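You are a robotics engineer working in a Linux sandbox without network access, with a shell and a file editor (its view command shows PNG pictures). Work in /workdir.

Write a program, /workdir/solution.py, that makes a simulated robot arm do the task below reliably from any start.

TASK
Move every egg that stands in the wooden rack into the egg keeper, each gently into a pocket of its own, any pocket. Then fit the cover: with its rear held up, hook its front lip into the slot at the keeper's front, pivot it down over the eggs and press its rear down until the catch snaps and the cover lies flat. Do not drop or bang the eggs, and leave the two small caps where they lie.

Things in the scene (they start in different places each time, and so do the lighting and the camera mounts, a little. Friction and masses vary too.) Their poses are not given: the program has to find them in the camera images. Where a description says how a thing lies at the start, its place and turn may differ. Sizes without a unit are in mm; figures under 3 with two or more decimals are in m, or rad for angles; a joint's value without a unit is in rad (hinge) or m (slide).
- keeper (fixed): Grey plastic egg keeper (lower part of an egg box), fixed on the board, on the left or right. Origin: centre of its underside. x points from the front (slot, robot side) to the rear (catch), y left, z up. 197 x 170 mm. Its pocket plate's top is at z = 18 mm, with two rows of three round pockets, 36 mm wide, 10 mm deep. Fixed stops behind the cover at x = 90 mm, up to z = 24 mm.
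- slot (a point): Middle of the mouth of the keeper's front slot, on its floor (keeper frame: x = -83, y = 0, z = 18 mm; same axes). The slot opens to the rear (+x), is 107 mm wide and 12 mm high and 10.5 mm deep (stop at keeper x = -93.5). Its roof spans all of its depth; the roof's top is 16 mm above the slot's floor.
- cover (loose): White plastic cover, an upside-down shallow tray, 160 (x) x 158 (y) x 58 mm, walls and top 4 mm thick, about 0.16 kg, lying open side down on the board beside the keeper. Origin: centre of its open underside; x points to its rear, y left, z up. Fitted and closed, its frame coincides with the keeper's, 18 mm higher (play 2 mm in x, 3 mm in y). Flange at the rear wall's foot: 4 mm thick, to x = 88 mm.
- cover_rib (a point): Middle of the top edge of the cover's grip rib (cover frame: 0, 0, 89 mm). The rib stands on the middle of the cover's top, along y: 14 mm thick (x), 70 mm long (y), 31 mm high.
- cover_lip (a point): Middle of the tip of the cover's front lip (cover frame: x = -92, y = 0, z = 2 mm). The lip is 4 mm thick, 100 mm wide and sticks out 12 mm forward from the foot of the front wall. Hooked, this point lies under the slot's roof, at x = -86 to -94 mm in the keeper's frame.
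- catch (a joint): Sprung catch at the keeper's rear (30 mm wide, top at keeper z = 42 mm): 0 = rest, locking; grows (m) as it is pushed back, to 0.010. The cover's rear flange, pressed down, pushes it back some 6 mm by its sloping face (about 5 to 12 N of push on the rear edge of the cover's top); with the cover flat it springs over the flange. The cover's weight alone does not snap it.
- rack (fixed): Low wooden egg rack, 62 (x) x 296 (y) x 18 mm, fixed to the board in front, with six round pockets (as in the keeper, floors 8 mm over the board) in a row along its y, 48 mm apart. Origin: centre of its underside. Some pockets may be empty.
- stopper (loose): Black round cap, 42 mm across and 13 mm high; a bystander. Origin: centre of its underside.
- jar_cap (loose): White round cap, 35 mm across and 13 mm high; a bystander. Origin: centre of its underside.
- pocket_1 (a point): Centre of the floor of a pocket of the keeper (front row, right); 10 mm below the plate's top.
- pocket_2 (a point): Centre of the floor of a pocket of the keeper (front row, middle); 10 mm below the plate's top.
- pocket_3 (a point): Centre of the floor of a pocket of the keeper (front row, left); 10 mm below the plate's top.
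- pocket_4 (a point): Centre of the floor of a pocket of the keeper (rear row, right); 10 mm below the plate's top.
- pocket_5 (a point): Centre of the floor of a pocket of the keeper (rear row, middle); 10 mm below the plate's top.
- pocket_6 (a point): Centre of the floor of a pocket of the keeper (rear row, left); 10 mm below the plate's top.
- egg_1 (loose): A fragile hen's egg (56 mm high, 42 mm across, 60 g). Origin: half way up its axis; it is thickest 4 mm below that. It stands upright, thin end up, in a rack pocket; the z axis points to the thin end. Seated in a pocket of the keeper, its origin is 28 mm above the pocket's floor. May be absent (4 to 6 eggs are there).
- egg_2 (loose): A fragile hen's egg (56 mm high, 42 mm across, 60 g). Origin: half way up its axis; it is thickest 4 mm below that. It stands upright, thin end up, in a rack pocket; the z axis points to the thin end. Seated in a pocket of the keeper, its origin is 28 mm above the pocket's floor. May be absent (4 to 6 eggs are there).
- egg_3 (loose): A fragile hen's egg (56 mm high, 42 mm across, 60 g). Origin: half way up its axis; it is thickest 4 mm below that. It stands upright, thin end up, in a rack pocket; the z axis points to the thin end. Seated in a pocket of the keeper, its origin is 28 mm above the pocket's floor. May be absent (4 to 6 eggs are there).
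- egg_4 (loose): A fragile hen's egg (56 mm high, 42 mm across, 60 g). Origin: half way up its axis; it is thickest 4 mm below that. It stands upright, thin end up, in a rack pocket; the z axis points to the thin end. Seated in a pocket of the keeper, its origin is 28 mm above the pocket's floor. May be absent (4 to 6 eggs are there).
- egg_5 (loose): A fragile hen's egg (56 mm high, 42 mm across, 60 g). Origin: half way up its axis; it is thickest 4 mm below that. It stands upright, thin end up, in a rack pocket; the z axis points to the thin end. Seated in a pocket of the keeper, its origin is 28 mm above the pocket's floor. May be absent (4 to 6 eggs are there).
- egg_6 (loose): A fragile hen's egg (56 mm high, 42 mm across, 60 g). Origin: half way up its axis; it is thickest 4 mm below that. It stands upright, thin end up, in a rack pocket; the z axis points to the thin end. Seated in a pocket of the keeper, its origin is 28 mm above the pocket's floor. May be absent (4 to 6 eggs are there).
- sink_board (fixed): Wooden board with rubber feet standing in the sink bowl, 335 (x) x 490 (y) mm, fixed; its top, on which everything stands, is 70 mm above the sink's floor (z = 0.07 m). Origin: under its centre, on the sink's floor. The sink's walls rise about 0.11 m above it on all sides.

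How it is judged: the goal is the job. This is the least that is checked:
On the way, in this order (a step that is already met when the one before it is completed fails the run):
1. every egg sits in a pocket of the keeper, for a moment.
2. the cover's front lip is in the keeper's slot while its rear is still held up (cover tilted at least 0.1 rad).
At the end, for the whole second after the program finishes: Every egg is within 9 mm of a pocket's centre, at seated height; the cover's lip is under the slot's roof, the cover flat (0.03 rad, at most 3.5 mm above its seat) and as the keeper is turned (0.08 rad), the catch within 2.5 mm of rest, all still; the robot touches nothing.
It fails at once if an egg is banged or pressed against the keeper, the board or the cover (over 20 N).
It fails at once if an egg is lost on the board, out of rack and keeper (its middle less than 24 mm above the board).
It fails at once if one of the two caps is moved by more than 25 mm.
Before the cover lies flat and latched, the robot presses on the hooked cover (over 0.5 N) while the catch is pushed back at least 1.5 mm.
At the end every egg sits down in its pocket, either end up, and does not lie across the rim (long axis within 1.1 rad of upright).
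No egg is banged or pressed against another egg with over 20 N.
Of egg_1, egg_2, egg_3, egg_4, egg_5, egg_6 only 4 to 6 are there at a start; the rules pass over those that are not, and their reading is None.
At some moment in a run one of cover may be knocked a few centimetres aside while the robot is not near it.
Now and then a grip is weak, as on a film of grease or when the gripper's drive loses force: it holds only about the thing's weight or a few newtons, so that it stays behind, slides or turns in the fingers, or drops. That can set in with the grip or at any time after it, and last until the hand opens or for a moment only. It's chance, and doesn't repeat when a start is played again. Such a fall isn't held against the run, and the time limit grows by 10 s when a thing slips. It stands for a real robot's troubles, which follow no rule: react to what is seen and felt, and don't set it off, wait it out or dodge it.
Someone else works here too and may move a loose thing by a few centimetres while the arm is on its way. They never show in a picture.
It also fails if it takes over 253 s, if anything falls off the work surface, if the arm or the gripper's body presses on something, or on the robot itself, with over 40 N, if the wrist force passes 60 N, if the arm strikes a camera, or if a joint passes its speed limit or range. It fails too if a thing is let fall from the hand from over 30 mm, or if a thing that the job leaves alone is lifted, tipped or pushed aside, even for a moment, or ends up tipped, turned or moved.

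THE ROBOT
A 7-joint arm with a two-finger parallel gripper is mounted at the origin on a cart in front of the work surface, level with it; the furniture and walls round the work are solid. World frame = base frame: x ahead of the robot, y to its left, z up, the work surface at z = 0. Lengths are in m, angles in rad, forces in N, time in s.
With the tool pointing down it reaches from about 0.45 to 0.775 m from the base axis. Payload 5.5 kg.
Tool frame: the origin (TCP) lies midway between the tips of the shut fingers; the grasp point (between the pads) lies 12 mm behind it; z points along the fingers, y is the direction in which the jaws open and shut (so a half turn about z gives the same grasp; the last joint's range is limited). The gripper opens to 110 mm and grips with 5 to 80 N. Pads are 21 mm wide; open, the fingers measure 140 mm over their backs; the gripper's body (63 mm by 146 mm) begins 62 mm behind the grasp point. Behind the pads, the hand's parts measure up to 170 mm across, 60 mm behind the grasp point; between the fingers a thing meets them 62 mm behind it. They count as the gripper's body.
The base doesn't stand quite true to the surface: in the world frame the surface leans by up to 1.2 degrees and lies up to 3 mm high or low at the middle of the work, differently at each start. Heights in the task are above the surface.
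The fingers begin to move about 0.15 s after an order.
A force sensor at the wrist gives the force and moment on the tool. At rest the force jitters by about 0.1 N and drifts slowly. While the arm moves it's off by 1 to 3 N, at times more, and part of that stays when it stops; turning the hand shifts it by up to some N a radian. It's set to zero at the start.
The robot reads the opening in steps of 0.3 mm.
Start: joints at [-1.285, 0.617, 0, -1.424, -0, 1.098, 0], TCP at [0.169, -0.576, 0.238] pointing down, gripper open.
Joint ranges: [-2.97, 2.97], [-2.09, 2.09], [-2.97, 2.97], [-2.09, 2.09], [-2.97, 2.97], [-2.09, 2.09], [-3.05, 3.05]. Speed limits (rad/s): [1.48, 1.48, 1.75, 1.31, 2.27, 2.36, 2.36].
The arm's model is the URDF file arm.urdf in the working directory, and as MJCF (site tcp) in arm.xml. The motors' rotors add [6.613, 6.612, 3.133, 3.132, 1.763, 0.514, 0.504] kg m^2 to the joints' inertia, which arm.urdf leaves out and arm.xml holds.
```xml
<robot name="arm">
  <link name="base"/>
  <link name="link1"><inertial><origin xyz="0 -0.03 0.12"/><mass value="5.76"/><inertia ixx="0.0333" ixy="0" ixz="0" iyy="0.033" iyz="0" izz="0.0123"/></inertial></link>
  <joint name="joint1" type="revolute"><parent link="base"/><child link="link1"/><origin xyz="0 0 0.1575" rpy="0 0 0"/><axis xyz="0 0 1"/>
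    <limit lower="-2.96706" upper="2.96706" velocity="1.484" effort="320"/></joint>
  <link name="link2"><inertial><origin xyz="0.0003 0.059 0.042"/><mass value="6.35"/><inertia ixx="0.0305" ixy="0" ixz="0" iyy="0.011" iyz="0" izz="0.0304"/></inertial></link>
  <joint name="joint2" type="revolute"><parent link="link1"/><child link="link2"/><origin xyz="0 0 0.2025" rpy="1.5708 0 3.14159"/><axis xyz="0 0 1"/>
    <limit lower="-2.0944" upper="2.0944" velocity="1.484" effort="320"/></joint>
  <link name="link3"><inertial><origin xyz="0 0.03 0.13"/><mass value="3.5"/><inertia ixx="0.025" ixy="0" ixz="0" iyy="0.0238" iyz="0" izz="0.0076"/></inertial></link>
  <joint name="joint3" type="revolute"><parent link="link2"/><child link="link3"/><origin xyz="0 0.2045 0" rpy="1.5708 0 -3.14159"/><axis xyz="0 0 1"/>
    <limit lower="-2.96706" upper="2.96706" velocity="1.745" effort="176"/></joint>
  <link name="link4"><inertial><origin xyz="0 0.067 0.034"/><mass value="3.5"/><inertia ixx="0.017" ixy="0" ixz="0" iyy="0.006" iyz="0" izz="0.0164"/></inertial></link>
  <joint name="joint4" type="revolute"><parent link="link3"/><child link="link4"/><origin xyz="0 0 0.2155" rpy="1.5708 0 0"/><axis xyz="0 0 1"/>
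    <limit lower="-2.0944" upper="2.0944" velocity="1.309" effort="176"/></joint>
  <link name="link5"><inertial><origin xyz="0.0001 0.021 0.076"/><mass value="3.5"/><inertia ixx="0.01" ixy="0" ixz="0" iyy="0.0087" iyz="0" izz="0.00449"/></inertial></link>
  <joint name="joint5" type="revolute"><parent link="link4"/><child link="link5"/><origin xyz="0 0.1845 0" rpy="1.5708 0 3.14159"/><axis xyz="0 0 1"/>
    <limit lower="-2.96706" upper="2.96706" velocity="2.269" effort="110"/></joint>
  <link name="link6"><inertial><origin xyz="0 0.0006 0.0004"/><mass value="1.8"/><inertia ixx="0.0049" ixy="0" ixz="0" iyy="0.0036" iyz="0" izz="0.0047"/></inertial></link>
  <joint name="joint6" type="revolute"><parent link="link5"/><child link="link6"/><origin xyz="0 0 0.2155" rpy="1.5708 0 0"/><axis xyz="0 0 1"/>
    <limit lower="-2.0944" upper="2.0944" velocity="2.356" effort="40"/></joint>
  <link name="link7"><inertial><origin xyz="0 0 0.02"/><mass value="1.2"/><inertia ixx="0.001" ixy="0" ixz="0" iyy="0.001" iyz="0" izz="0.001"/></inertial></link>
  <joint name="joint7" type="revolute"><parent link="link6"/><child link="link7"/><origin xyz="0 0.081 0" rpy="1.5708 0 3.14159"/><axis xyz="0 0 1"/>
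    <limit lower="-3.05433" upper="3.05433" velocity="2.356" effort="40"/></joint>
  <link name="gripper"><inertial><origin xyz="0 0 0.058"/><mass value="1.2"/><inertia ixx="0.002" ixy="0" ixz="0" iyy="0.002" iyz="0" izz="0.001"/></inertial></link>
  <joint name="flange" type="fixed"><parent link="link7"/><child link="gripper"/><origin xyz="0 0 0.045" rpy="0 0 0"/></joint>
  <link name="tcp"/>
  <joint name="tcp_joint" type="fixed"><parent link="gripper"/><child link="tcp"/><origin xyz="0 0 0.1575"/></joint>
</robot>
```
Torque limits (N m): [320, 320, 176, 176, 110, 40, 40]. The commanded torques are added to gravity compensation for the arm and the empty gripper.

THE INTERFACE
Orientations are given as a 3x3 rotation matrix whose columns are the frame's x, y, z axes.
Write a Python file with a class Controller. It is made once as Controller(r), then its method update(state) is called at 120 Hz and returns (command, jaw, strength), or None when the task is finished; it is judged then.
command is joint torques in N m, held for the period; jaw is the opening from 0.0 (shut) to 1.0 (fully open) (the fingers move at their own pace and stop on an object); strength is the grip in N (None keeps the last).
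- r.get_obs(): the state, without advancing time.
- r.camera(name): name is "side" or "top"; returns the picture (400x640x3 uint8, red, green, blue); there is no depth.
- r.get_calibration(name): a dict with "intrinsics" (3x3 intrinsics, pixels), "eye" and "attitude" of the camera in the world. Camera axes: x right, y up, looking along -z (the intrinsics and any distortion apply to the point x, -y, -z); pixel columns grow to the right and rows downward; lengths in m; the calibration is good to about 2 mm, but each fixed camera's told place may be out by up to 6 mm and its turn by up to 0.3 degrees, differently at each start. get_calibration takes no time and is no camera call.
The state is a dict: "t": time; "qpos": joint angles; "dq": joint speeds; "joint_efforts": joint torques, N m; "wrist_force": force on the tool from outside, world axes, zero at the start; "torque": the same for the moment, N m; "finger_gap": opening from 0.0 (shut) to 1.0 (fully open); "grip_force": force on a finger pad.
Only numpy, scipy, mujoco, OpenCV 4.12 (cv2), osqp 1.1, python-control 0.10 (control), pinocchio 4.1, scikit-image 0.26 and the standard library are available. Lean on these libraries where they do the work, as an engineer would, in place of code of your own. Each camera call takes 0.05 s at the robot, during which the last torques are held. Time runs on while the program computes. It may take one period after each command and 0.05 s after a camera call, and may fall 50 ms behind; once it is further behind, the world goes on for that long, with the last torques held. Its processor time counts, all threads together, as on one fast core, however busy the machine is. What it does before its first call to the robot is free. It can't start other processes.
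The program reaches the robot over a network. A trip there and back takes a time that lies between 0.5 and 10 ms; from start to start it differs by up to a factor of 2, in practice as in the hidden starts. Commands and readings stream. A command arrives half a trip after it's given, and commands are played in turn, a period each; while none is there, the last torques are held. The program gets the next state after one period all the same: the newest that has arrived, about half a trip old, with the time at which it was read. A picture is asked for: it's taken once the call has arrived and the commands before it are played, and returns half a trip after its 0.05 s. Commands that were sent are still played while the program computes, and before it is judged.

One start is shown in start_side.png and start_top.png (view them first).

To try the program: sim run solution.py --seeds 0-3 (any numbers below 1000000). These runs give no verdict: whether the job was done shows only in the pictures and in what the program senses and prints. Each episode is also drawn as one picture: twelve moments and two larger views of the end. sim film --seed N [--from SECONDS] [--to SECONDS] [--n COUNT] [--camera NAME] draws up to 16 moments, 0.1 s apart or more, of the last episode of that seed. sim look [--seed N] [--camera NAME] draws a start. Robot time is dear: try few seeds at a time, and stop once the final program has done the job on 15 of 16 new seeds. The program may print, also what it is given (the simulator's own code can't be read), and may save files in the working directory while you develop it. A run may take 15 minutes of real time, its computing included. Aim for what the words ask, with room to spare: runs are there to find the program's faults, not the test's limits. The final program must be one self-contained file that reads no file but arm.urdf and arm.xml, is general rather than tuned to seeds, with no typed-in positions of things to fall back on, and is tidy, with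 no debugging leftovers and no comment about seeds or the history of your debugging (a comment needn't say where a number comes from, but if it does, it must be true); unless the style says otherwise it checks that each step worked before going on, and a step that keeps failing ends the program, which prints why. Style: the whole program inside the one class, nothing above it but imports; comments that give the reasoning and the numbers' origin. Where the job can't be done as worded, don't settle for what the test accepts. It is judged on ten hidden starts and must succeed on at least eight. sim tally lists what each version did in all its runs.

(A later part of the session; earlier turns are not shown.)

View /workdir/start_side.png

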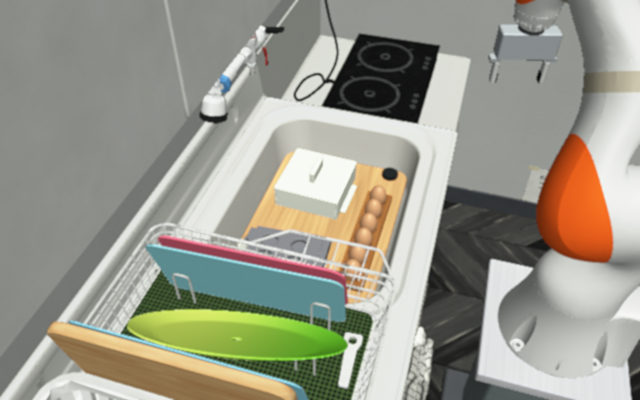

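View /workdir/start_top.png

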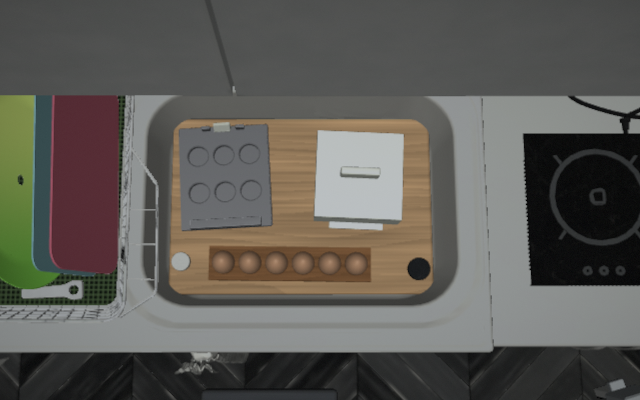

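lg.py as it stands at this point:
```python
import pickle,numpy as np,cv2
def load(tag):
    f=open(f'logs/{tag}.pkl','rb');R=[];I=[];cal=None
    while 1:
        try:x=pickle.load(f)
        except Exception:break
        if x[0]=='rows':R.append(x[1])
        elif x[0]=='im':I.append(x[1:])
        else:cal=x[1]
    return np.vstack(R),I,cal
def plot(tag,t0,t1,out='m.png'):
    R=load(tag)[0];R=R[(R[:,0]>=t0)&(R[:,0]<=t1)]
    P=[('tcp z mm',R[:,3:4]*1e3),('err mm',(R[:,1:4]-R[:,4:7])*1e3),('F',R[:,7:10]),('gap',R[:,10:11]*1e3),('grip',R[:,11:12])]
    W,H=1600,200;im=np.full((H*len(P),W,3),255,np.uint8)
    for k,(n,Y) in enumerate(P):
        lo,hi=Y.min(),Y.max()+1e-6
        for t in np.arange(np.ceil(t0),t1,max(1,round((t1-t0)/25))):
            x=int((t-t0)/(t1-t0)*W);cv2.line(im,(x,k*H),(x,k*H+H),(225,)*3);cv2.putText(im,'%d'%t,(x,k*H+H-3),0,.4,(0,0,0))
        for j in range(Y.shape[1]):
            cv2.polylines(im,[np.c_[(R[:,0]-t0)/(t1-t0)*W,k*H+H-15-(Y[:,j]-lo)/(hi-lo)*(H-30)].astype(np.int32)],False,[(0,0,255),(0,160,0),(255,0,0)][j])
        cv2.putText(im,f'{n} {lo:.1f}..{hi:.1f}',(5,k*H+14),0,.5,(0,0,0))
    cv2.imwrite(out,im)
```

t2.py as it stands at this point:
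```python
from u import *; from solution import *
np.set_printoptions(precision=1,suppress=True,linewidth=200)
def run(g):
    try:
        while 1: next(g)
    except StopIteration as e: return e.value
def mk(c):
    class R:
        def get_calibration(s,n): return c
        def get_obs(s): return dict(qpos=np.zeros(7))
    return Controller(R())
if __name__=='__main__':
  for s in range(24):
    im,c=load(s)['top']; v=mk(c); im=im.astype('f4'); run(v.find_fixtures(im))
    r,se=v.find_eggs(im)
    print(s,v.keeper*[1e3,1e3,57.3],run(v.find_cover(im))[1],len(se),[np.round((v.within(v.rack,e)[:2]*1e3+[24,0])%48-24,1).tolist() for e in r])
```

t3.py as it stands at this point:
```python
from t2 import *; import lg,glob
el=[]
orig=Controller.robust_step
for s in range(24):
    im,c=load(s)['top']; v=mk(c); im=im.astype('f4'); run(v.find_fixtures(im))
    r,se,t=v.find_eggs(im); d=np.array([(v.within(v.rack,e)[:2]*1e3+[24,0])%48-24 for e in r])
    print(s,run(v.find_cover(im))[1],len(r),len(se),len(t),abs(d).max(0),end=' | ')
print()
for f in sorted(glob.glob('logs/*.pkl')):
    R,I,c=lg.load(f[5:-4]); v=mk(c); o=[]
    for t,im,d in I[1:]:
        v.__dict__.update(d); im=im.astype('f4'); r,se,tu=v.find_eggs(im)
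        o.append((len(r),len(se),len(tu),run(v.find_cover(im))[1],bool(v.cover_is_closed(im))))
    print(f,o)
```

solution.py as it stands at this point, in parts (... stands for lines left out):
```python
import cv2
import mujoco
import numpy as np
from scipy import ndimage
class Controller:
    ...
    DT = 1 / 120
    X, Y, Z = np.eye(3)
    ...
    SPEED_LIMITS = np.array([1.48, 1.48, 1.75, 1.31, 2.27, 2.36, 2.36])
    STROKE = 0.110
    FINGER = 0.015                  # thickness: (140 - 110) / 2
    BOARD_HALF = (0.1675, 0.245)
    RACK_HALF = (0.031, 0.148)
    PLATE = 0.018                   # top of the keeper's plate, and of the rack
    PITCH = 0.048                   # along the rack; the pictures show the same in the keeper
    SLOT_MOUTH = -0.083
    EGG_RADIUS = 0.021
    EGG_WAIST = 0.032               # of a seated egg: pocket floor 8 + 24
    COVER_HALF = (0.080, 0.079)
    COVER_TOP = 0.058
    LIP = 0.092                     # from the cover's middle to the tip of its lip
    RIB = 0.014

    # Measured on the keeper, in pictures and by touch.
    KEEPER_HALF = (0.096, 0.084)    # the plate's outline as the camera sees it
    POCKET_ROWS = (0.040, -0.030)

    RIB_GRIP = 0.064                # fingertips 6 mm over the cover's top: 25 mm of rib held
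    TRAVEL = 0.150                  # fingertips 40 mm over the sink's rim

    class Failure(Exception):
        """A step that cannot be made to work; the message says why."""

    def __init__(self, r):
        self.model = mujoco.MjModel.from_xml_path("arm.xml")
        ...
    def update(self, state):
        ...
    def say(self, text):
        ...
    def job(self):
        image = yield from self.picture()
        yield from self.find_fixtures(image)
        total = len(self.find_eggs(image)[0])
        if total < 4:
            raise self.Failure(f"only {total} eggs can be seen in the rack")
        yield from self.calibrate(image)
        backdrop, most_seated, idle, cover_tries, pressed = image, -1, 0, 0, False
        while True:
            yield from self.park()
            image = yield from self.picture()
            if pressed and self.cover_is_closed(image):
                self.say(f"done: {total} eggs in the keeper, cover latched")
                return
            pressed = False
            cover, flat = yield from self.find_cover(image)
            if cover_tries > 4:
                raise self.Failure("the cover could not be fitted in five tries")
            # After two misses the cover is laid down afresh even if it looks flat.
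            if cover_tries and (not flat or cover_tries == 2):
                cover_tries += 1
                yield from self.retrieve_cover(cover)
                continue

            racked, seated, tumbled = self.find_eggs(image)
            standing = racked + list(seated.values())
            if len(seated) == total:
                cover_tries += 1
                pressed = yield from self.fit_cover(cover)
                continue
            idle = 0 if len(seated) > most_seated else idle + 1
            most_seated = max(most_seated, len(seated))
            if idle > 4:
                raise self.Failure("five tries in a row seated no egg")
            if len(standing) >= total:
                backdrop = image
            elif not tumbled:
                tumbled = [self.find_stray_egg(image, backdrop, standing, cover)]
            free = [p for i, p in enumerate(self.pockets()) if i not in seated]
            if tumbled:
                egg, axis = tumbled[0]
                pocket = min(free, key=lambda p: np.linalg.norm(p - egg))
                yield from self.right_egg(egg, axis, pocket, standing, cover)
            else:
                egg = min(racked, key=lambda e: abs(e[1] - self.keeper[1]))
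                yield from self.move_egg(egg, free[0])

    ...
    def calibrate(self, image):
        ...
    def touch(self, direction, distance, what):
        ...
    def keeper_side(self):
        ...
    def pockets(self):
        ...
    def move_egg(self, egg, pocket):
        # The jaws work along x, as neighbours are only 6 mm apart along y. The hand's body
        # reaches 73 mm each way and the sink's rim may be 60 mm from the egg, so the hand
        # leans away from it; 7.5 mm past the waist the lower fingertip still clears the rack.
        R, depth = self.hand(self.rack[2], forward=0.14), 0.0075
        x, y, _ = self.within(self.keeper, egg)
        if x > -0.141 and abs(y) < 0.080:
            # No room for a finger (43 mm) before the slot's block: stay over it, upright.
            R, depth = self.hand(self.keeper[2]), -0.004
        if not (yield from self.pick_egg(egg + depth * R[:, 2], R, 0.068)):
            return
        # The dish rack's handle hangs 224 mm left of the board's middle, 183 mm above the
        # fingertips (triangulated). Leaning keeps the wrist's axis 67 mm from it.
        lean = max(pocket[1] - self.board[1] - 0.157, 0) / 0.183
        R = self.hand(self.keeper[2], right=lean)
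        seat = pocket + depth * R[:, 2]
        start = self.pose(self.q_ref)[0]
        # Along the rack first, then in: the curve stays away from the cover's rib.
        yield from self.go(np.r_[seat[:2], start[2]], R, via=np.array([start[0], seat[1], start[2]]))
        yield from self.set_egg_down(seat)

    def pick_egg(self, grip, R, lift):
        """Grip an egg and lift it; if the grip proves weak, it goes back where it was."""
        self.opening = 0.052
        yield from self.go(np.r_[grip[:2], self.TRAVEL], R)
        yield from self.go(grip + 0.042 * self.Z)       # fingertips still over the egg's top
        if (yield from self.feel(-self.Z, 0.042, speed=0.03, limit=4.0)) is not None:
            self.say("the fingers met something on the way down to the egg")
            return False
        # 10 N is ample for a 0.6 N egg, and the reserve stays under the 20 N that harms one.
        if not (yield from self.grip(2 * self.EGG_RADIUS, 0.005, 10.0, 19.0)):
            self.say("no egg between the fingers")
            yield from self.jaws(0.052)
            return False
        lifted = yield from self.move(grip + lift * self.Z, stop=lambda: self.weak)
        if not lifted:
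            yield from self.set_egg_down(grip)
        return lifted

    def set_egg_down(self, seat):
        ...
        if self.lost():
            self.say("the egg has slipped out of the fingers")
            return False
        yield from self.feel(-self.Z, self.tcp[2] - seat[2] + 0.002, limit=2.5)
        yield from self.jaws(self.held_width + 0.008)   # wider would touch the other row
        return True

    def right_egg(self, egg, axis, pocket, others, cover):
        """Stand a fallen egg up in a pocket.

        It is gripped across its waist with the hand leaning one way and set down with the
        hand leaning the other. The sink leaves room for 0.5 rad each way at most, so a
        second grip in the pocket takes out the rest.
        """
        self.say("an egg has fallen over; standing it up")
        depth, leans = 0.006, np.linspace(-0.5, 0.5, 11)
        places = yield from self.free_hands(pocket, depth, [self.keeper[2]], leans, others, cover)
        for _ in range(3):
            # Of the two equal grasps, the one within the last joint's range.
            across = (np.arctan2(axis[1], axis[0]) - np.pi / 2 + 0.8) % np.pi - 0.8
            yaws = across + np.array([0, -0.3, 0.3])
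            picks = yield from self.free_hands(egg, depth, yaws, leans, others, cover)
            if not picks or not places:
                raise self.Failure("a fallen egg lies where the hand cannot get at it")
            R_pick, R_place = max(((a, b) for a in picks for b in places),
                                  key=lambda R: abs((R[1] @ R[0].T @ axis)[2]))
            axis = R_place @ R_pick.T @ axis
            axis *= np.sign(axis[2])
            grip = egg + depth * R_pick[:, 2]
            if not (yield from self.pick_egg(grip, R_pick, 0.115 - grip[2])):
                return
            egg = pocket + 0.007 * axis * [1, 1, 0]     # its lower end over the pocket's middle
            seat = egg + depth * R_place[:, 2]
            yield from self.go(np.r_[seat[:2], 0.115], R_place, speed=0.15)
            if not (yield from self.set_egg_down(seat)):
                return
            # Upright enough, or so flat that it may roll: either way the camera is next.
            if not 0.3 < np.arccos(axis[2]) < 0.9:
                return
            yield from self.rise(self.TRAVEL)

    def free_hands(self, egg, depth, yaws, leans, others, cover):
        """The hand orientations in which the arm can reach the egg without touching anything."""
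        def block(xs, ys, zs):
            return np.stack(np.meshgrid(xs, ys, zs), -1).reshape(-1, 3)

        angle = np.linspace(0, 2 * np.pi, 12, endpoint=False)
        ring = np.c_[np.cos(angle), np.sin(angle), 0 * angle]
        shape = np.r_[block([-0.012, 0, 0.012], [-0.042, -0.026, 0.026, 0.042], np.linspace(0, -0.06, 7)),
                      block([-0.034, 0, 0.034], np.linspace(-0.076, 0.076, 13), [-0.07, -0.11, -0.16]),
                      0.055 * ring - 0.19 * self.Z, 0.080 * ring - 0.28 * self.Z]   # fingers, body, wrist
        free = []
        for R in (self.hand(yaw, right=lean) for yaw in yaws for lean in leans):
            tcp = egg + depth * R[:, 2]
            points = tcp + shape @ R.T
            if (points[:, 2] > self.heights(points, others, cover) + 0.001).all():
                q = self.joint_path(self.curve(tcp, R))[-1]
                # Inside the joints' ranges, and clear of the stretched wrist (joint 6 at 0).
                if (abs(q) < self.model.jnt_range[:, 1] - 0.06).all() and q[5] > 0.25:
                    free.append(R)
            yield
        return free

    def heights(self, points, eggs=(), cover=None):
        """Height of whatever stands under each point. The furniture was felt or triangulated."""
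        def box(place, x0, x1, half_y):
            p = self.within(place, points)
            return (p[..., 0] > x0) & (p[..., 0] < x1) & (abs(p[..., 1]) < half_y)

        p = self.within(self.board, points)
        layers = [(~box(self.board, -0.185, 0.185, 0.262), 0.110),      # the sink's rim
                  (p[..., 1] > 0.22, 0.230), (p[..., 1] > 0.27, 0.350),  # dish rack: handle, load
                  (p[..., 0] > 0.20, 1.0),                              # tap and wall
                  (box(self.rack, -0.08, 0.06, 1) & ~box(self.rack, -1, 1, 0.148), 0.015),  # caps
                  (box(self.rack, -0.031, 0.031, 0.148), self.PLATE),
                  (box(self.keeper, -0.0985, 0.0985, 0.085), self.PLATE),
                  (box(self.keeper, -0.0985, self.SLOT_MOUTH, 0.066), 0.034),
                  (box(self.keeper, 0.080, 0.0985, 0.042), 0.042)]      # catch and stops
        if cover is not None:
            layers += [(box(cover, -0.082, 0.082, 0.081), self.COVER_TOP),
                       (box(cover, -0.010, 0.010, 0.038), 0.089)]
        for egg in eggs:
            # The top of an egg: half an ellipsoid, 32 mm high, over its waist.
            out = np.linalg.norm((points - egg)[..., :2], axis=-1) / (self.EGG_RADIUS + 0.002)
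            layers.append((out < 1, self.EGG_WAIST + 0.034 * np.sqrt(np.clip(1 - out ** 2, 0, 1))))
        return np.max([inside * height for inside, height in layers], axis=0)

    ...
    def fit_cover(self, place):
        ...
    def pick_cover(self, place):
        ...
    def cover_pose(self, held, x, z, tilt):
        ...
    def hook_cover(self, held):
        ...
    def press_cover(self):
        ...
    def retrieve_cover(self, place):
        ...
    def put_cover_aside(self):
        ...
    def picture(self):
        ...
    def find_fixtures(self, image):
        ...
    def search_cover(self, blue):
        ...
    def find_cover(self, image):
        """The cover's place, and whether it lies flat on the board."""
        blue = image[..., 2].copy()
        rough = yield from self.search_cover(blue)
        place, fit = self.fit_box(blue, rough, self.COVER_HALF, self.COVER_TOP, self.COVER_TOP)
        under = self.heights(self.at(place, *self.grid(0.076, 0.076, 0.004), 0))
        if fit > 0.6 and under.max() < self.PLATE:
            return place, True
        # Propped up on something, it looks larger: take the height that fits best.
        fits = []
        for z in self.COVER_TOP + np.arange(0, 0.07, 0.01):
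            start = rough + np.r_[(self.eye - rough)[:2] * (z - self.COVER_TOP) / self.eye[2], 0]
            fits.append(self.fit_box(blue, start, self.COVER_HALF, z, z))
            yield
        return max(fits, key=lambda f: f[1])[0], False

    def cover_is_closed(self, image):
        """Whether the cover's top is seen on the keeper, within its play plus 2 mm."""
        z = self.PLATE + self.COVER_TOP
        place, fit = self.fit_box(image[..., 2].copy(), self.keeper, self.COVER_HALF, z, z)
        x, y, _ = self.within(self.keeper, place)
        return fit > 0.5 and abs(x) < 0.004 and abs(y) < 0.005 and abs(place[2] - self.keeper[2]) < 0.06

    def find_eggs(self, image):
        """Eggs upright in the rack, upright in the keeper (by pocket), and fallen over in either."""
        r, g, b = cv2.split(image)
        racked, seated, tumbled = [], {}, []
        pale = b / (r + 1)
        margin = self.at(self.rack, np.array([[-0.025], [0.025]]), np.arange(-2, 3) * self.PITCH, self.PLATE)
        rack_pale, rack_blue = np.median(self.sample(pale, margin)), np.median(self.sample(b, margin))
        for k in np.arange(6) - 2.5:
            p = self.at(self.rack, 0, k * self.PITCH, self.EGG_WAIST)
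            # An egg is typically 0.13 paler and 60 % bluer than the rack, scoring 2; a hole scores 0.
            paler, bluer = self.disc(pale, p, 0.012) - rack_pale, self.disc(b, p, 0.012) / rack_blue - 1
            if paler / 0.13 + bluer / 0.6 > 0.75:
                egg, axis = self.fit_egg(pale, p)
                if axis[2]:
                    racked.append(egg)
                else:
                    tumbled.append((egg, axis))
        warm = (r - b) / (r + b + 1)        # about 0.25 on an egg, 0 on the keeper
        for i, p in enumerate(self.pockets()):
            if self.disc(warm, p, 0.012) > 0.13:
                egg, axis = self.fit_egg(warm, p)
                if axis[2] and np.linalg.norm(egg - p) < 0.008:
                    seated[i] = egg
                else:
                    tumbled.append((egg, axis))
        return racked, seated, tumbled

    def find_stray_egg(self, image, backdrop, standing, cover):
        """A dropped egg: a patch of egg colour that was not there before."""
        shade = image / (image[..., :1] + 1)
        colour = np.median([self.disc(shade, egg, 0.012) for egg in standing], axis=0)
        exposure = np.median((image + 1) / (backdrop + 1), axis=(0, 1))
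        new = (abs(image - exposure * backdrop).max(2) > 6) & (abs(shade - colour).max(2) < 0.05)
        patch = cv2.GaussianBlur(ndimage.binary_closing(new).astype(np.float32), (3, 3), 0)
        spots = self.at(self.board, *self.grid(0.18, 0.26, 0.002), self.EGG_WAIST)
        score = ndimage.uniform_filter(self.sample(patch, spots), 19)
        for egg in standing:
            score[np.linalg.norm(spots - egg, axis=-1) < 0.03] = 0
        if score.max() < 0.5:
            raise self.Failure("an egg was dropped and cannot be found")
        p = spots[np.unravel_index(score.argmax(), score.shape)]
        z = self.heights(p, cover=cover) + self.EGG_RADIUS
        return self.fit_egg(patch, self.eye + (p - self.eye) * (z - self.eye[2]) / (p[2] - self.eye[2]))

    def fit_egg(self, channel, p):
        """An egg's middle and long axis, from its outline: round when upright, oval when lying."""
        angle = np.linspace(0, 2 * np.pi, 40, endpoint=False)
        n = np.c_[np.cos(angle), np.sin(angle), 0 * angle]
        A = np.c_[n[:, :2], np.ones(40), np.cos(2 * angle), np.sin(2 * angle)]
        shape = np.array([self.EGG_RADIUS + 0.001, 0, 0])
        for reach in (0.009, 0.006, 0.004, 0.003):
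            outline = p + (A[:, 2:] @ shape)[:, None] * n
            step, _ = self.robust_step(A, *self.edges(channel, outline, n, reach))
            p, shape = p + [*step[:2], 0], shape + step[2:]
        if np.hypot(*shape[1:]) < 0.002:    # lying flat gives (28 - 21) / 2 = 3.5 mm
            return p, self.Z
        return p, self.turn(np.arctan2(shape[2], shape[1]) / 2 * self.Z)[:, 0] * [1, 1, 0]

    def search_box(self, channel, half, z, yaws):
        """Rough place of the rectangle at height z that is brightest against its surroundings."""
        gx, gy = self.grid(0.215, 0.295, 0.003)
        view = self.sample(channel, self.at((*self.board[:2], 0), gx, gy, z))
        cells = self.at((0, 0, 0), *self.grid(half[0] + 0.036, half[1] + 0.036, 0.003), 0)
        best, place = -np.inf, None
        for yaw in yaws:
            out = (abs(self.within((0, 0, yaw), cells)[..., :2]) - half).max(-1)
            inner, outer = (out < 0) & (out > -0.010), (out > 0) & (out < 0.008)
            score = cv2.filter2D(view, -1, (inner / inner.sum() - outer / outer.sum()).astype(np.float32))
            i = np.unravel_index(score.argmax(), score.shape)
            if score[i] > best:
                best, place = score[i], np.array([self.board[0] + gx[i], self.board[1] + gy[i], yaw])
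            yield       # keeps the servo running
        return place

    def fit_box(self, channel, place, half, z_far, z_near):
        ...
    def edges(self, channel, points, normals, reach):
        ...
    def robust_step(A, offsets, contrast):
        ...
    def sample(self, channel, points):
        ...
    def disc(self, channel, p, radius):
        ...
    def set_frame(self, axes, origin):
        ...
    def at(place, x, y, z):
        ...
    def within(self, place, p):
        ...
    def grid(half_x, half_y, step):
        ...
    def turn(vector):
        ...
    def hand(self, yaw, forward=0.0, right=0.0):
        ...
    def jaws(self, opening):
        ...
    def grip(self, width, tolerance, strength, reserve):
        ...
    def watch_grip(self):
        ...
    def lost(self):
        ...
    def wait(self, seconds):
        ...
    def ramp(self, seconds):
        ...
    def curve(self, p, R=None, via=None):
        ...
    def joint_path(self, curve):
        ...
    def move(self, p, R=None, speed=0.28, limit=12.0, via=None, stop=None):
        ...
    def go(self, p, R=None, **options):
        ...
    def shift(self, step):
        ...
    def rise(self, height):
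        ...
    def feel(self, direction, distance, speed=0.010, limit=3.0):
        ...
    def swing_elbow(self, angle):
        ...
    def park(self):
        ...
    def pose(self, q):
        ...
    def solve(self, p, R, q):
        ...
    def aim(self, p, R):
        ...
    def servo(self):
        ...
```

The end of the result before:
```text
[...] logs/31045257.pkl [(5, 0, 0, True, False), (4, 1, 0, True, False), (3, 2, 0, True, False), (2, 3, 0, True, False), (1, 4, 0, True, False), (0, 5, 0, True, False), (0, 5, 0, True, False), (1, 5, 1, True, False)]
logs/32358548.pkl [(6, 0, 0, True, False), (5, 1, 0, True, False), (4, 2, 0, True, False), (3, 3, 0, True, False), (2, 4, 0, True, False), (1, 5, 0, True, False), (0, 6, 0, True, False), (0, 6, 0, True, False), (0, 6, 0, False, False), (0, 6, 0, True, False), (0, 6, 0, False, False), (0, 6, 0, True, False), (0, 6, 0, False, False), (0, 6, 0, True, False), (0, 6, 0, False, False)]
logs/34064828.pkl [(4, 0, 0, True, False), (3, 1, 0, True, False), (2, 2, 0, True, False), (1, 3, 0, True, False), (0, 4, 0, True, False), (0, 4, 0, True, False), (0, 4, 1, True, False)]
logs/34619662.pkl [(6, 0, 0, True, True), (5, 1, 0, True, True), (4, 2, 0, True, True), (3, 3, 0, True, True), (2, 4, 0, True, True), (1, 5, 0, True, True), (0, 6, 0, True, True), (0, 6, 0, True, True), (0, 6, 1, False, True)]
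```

```bash
cd /workdir; python - <<'E'
s=open('solution.py').read()
def rep(a,b):
    global s
    assert s.count(a)==1,(a,s.count(a)); s=s.replace(a,b)
rep('''        under = self.heights(self.at(place, *self.grid(0.076, 0.076, 0.004), 0))
        if fit > 0.6 and under.max() < self.PLATE:
''','''        under = self.at(place, *self.grid(0.076, 0.076, 0.004), 0)
        propped = any((abs(self.within(thing, under)[..., :2]) < half).all(-1).any()
                      for thing, half in ((self.keeper, self.KEEPER_HALF), (self.rack, self.RACK_HALF)))
        if fit > 0.6 and not propped:
''')
rep('''        """Whether the cover's top is seen on the keeper, within its play plus 2 mm."""
''','''        """Whether the cover hides the eggs and lies on the keeper, within its play plus 2 mm."""
        if self.find_eggs(image)[1]:
            return False
''')
open('solution.py','w').write(s)
E
python t3.py | grep -o 'True, True)\|[0-9]* False [0-9]' | sort | uniq -c
cat > stageA.txt <<'E'

class Controller(Controller):
    n = 0
    def move_egg(self, egg, pocket):
        self.n += 1
        if self.n != 2:
            return (yield from super().move_egg(egg, pocket))
        R = self.hand(self.rack[2], forward=0.14)
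        yield from self.pick_egg(egg + 0.0075 * R[:, 2], R, 0.068)
        p = self.at(self.keeper, -0.06, -0.125 * self.keeper_side(), 0.1)
        yield from self.go(p, self.hand(0, right=0.3))
        yield from self.go(p - 0.068 * self.Z)
        yield from self.jaws(0.055)
    def fit_cover(self, place):
        raise self.Failure("staged test ends")
        yield
E
cat > stageB.txt <<'E'

class Controller(Controller):
    n = 0
    def pick_cover(self, place):
        self.n += 1
        if self.n == 1: place = place + [0.005, 0.022, 0]
        return (yield from super().pick_cover(place))
    m = 0
    def hook_cover(self, held):
        self.m += 1
        if self.m > 1:
            return (yield from super().hook_cover(held))
        p, R = self.cover_pose(held, -0.07, 0.066, 0.15)
        p = p + [0, -0.035 * self.keeper_side(), 0]
        yield from self.move(p, R)
        yield from self.feel(-self.Z, 0.05, speed=0.015, limit=1.5)
        w = self.held_width
        yield from self.jaws(0.06)
        yield from self.rise(0.2)
        self.held_width = 0.1
        return False
E
cat solution.py devtail.txt stageA.txt > devA.py; cat solution.py devtail.txt stageB.txt > devB.py; sim run devA.py --seeds 3; sim run devB.py --seeds 15
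```

```text
      3 True, True)
seed 3: ran (46.35 s)
  peaks (forces smoothed over 0.04 s; joint_speed as a share of its limit): {'wrist_N': 4.96, 'joint_speed': 0.74}; upsets: ['cover was moved 25 mm at 2.4 s', 'cover knocked at 35.1 s']
  printed:
    tag 29605717
      21.0 s  camera corrected by 5.6 mm; the board leans 1.2 degrees
      28.6 s  the grip is weak
      44.7 s  an egg has fallen over; standing it up
      45.0 s  giving up: a fallen egg lies where the hand cannot get at it
seed 3 drawn, picture: /workdir/pics/film_35_3.png
1 run
seed 15: ran (143.27 s)
  peaks (forces smoothed over 0.04 s; joint_speed as a share of its limit): {'wrist_N': 7.45, 'joint_speed': 0.75}; upsets: ['cover knocked at 28.5 s']
  printed:
    tag 29821080
      19.5 s  camera corrected by 3.6 mm; the board leans 0.9 degrees
      74.5 s  the cover is not where it was seen
      93.6 s  the cover has slipped out of the fingers
      93.6 s  the grip is weak
      95.7 s  laying the cover down afresh
     112.9 s  an egg has fallen over; standing it up
     116.6 s  the fingers met something on the way down to the egg
     120.2 s  an egg has fallen over; standing it up
     123.9 s  the fingers met something on the way down to the egg
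     127.4 s  an egg has fallen over; standing it up
     131.2 s  the fingers met something on the way down to the egg
     134.7 s  an egg has fallen over; standing it up
     138.4 s  the fingers met something on the way down to the egg
     142.0 s  giving up: five tries in a row seated no egg
seed 15 drawn, picture: /workdir/pics/film_36_15.png
1 run
```

```bash
cd /workdir; python -c "
from lg import *
A=load('29605717')[1];B=load('29821080')[1]
print([round(b[0]) for b in B])
ims=[A[-1][1]]+[b[1] for b in B if 92<b[0]<122]
cv2.imwrite('m.png',np.vstack([np.hstack([cv2.resize(i[70:330,150:490,::-1],None,fx=2.4,fy=2.4,interpolation=2) for i in ims[k:k+2]]) for k in (0,2)]))
plot('29821080',84,118,'m2.png')
"
```

View /workdir/m.png

View /workdir/m2.png

```text
[0, 21, 33, 44, 56, 69, 74, 79, 85, 95, 113, 120, 127, 134, 142]
```

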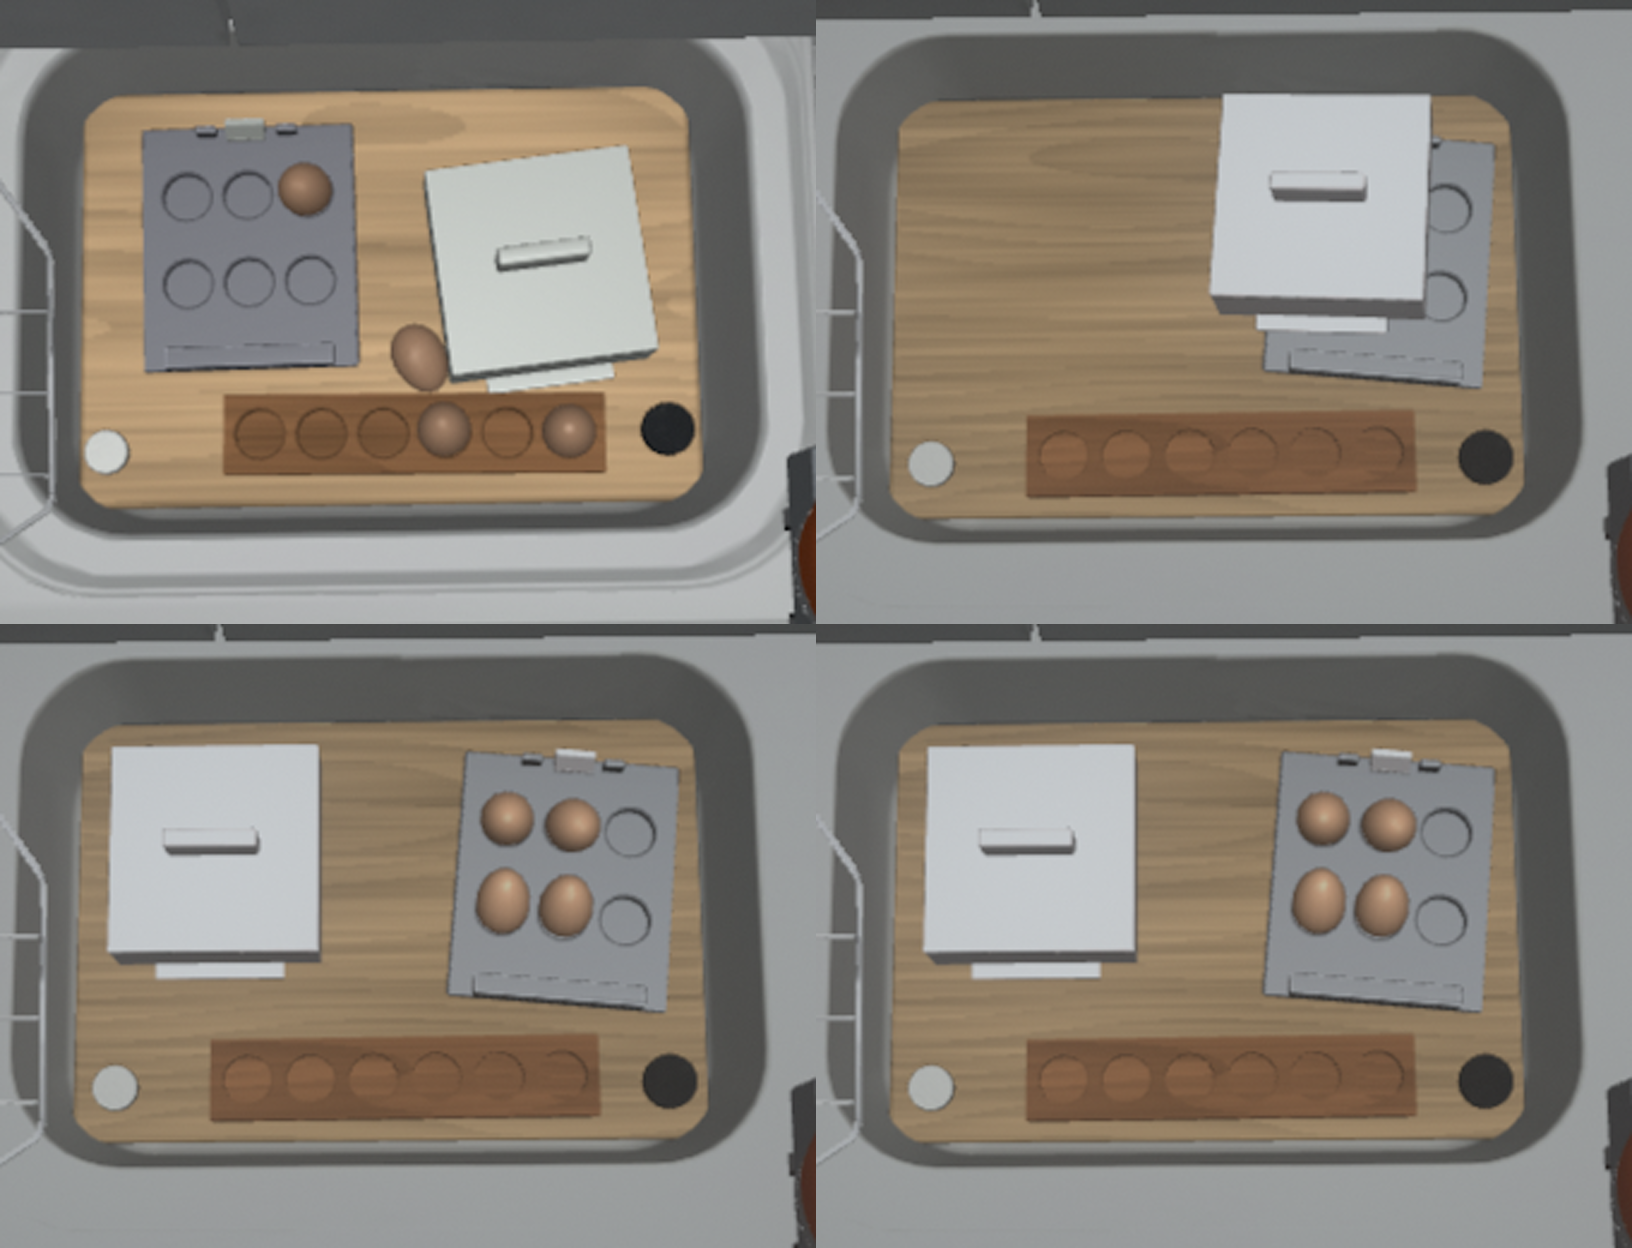

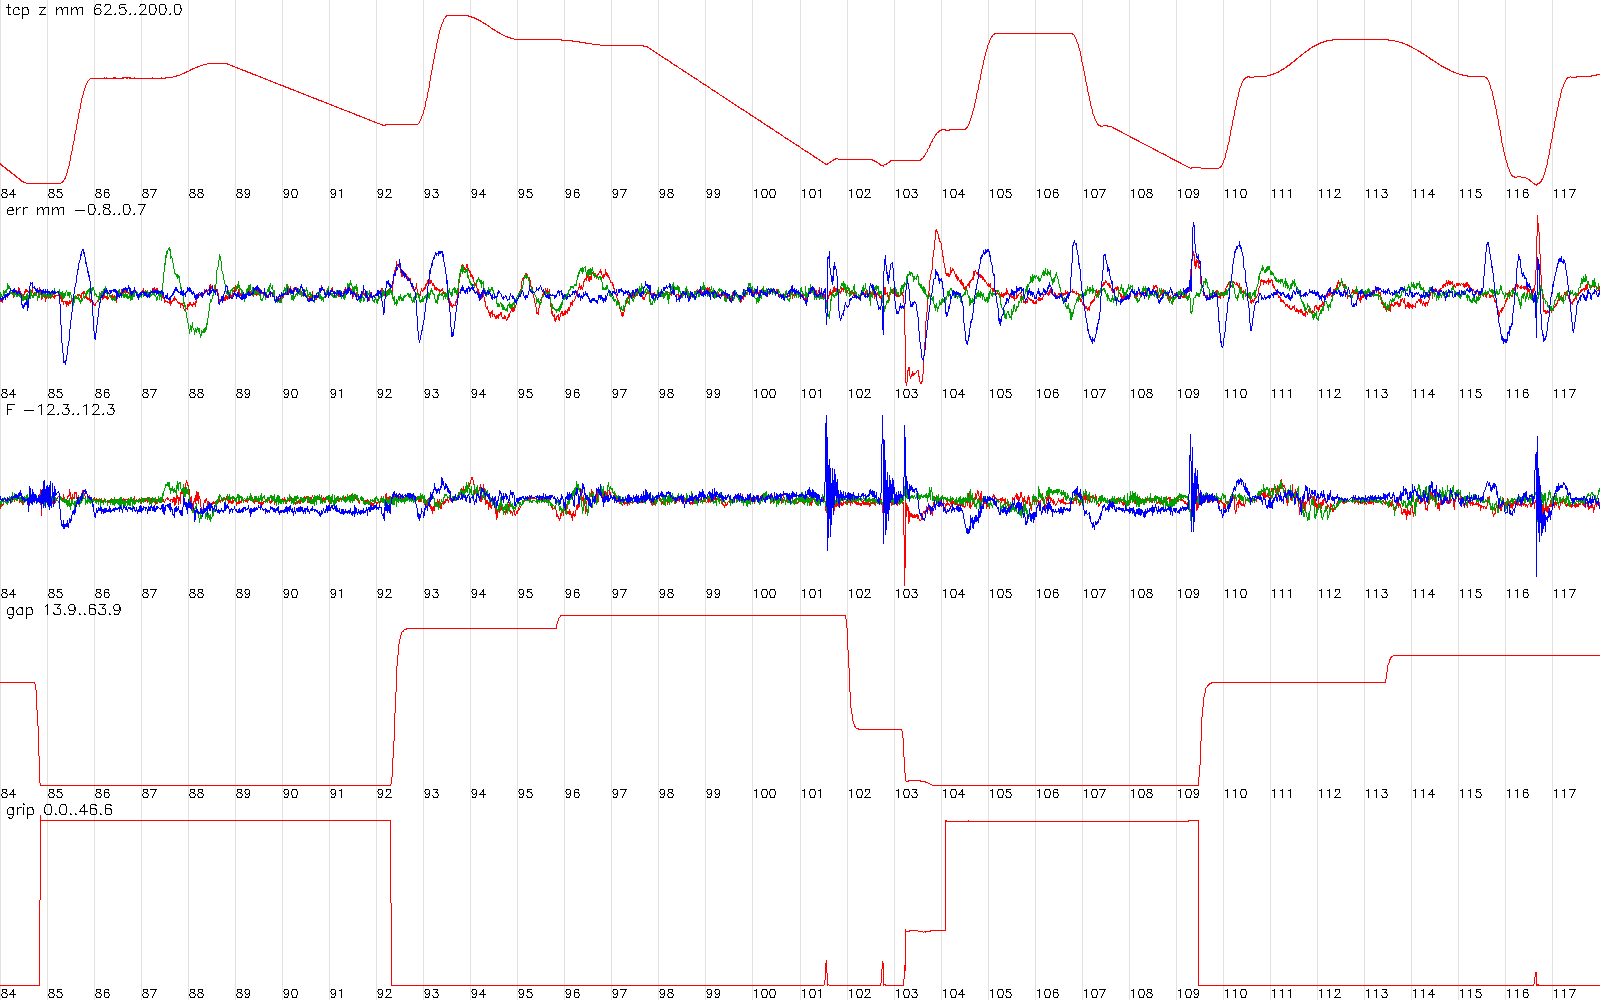

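```bash
cd /workdir; python - <<'E'
s=open('solution.py').read()
def rep(a,b):
    global s
    assert s.count(a)==1,(a,s.count(a)); s=s.replace(a,b)
rep('''                yield from self.right_egg(egg, axis, pocket, standing, cover)
''','''                others = standing + [e for e, _ in tumbled if np.linalg.norm(e - egg) > 0.03]
                yield from self.right_egg(egg, axis, pocket, others, cover)
''')
rep("self.pick_egg(egg + depth * R[:, 2], R, 0.068)","self.pick_egg(egg + depth * R[:, 2], R, 2 * self.EGG_RADIUS, 0.068)")
rep("def pick_egg(self, grip, R, lift):","def pick_egg(self, grip, R, width, lift):")
rep('''        self.opening = 0.052
''','''        self.opening = width + 0.010
''')
rep("self.grip(2 * self.EGG_RADIUS, 0.005, 10.0, 19.0)","self.grip(width, 0.008, 10.0, 19.0)")
rep("            yield from self.jaws(0.052)\n","            yield from self.jaws(width + 0.010)\n")
a=s.index("    def right_egg("); b=s.index("    def heights(")
s=s[:a]+'''    def right_egg(self, egg, axis, pocket, others, cover):
        """Stand a fallen egg up in a pocket.

        It is gripped with the hand leaning one way and set down with the hand leaning the
        other. The sink leaves room for 0.5 rad each way at most, so a second grip in the
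        pocket takes out the rest.
        """
        self.say("an egg has fallen over; standing it up")
        depth = 0.006
        places = yield from self.free_hands(pocket, self.Z, depth, [self.keeper[2]], others, cover)
        for _ in range(2):
            # Across the waist is best, but neighbours may force a diagonal grip. Of two
            # grasps half a turn apart, the one within the last joint's range is taken.
            yaws = np.arctan2(axis[1], axis[0]) + np.pi / 2 + np.array([0, -0.35, 0.35, -0.7, 0.7, -1, 1])
            picks = yield from self.free_hands(egg, axis, depth, (yaws + 0.8) % np.pi - 0.8, others, cover)
            if not picks or not places:
                raise self.Failure("a fallen egg lies where the hand cannot get at it")
            R_pick, R_place = max(((a, b) for a in picks for b in places),
                                  key=lambda R: abs((R[1] @ R[0].T @ axis)[2]))
            grip = egg + depth * R_pick[:, 2]
            if not (yield from self.pick_egg(grip, R_pick, self.egg_width(axis, R_pick), 0.115 - grip[2])):
                return
            axis = R_place @ R_pick.T @ axis
            axis *= np.sign(axis[2])
            egg = pocket + 0.007 * axis * [1, 1, 0]     # its lower end over the pocket's middle
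            seat = egg + depth * R_place[:, 2]
            yield from self.go(np.r_[seat[:2], 0.115], R_place, speed=0.15)
            if not (yield from self.set_egg_down(seat)):
                return
            # Upright, so flat that it may roll, or leaning along the jaws, where leaning the
            # hand does not help: in each case the camera is next.
            if not (abs(axis @ R_place[:, 1]) < 0.3 < np.arccos(axis[2]) < 0.9):
                return
            yield from self.rise(self.TRAVEL)

    def egg_width(self, axis, R):
        """Between the pads, taking the egg for a 42 x 56 mm ellipsoid."""
        return np.sqrt(0.042 ** 2 + (0.056 ** 2 - 0.042 ** 2) * (axis @ R[:, 1]) ** 2)

    def free_hands(self, egg, axis, depth, yaws, others, cover):
        """The hand orientations in which the arm can reach the egg without touching anything."""
        def block(xs, ys, zs):
            return np.stack(np.meshgrid(xs, ys, zs), -1).reshape(-1, 3)

        angle = np.linspace(0, 2 * np.pi, 12, endpoint=False)
        ring = np.c_[np.cos(angle), np.sin(angle), 0 * angle]
        body = np.r_[block([-0.034, 0, 0.034], np.linspace(-0.076, 0.076, 13), [-0.07, -0.11, -0.16]),
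                     0.055 * ring - 0.19 * self.Z, 0.080 * ring - 0.28 * self.Z]    # with the wrist
        free = []
        for R in (self.hand(yaw, right=lean) for yaw in yaws for lean in np.linspace(-0.5, 0.5, 11)):
            faces = self.egg_width(axis, R) / 2 + 0.005 + np.linspace(0, self.FINGER, 3)
            fingers = block([-0.011, 0, 0.011], np.r_[faces, -faces], np.linspace(0, -0.06, 9))
            tcp = egg + depth * R[:, 2]
            points = tcp + np.r_[fingers, body] @ R.T
            if (points[:, 2] > self.heights(points, others, cover) + 0.001).all():
                q = self.joint_path(self.curve(tcp, R))[-1]
                # Inside the joints' ranges, and clear of the stretched wrist (joint 6 at 0).
                if (abs(q) < self.model.jnt_range[:, 1] - 0.06).all() and q[5] > 0.25:
                    free.append(R)
            yield
        return free

'''+s[b:]
rep("def heights(self, points, eggs=(), cover=None):","def heights(self, points, eggs, cover):")
rep('''0.042), 0.042)]      # catch and stops
        if cover is not None:
            layers += [(box(cover, -0.082, 0.082, 0.081), self.COVER_TOP),
                       (box(cover, -0.010, 0.010, 0.038), 0.089)]
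''','''0.042), 0.042),      # catch and stops
                  (box(cover, -0.082, 0.082, 0.081), self.COVER_TOP),
                  (box(cover, -0.010, 0.010, 0.038), 0.089)]            # its rib
''')
rep("self.heights(p, cover=cover)","self.heights(p, [], cover)")
rep('''                egg, axis = self.fit_egg(pale, p)
                if axis[2]:
''','''                egg, axis = self.fit_egg(pale, p)
                if axis[2] > self.UPRIGHT:
''')
rep("if axis[2] and np.linalg.norm(egg - p) < 0.008:","if axis[2] > self.UPRIGHT and np.linalg.norm(egg - p) < 0.008:")
rep('''    TRAVEL = 0.150 ''','''    UPRIGHT = np.cos(0.8)           # an egg leaning more is stood up; 1.1 rad is the limit
    TRAVEL = 0.150 ''')
rep('''        return self.fit_egg(patch, self.eye + (p - self.eye) * (z - self.eye[2]) / (p[2] - self.eye[2]))
''','''        p = self.eye + (p - self.eye) * (z - self.eye[2]) / (p[2] - self.eye[2])
        egg, axis = self.fit_egg(patch, p)
        return egg, np.r_[axis[:2] / np.linalg.norm(axis[:2]), 0]       # out of a pocket it lies flat
''')
a=s.index("    def fit_egg("); b=s.index("    def search_box(")
s=s[:a]+'''    def fit_egg(self, channel, start):
        """An egg's middle and long axis, from its outline: round when upright, oval when lying."""
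        angle = np.linspace(0, 2 * np.pi, 40, endpoint=False)
        n = np.c_[np.cos(angle), np.sin(angle), 0 * angle]
        A = np.c_[n[:, :2], np.ones(40), np.cos(2 * angle), np.sin(2 * angle)]
        p, shape = start, np.array([self.EGG_RADIUS + 0.001, 0, 0])
        for reach in (0.009, 0.006, 0.004, 0.003):
            outline = p + (A[:, 2:] @ shape)[:, None] * n
            step, _ = self.robust_step(A, *self.edges(channel, outline, n, reach))
            p, shape = p + [*step[:2], 0], shape + step[2:]
        # The oval term grows about as sin^2 of the lean, to (28 - 21) / 2 mm when lying flat.
        sin2 = np.clip(np.hypot(*shape[1:]) / 0.0035, 1e-6, 1)
        towards = self.turn(np.arctan2(shape[2], shape[1]) / 2 * self.Z)[:, 0]
        if towards @ (p - start) < 0:       # in a pocket, its middle moves the way it leans
            towards = -towards
        return p, np.sqrt(sin2) * towards + np.sqrt(1 - sin2) * self.Z

'''+s[b:]
open('solution.py','w').write(s)
E
cat > t4.py <<'E'
from t2 import *; import lg,glob
np.set_printoptions(precision=2,suppress=True,linewidth=200)
T=[];o=Controller.fit_egg
def f(s,c,p):
    r=o(s,c,p);T.append((np.arccos(r[1][2]),np.linalg.norm(r[0]-p)*1e3));return r
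Controller.fit_egg=f
for s in range(24):
    im,c=load(s)['top']; v=mk(c); im=im.astype('f4'); run(v.find_fixtures(im)); v.find_eggs(im)
print('start',np.max(T,0))
for fn in sorted(glob.glob('logs/*.pkl')):
    R,I,c=lg.load(fn[5:-4]); v=mk(c);T.clear();out=[]
    for t,im,d in I[1:]:
        k=abs(R[:,0]-t).argmin()
        if R[k,3]<.17: continue
        v.__dict__.update(d);T.clear(); r,se,tu=v.find_eggs(im.astype('f4')); out.append(np.max(T,0) if T else [0,0])
    print(fn,np.array(out)[:,0],np.max(out,0),tu)
E
python t4.py
```

```text
start [0.34 1.29]
logs/27022316.pkl [0.35 0.48 0.48 0.48 0.48 0.48 0.48 0.48] [0.48 3.43] []
logs/28626107.pkl [0.32 0.33 0.32 0.37 0.37 0.37 0.37 0.37] [0.37 2.5 ] []
logs/29605717.pkl [0.25 0.38 0.38] [0.38 3.06] []
logs/29821080.pkl [0.19 0.41 0.41 0.42 0.42 0.42 0.   1.08 1.09 1.09 1.09 1.08] [1.09 5.71] [(array([ 0.57, -0.18,  0.03]), array([ 0.88, -0.11,  0.47])), (array([ 0.57, -0.22,  0.03]), array([ 0.82, -0.1 ,  0.57]))]
logs/30409403.pkl [0.33 0.35 0.36 0.35 0.32 0.38 0.38] [0.38 2.87] []
logs/31045257.pkl [0.37 0.34 0.34 0.39 0.39 0.4  0.39] [0.4  3.27] []
logs/32358548.pkl [0.34 0.35 0.36 0.35 0.34 0.42 0.42 0.41 0.42 0.43 0.42] [0.43 2.92] []
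logs/34064828.pkl [0.3  0.64 0.63 0.64 0.64 0.63] [0.64 3.87] []
logs/34619662.pkl [0.33 0.33 0.34 0.33 0.32 0.33 0.33 0.32] [0.34 2.69] []
```

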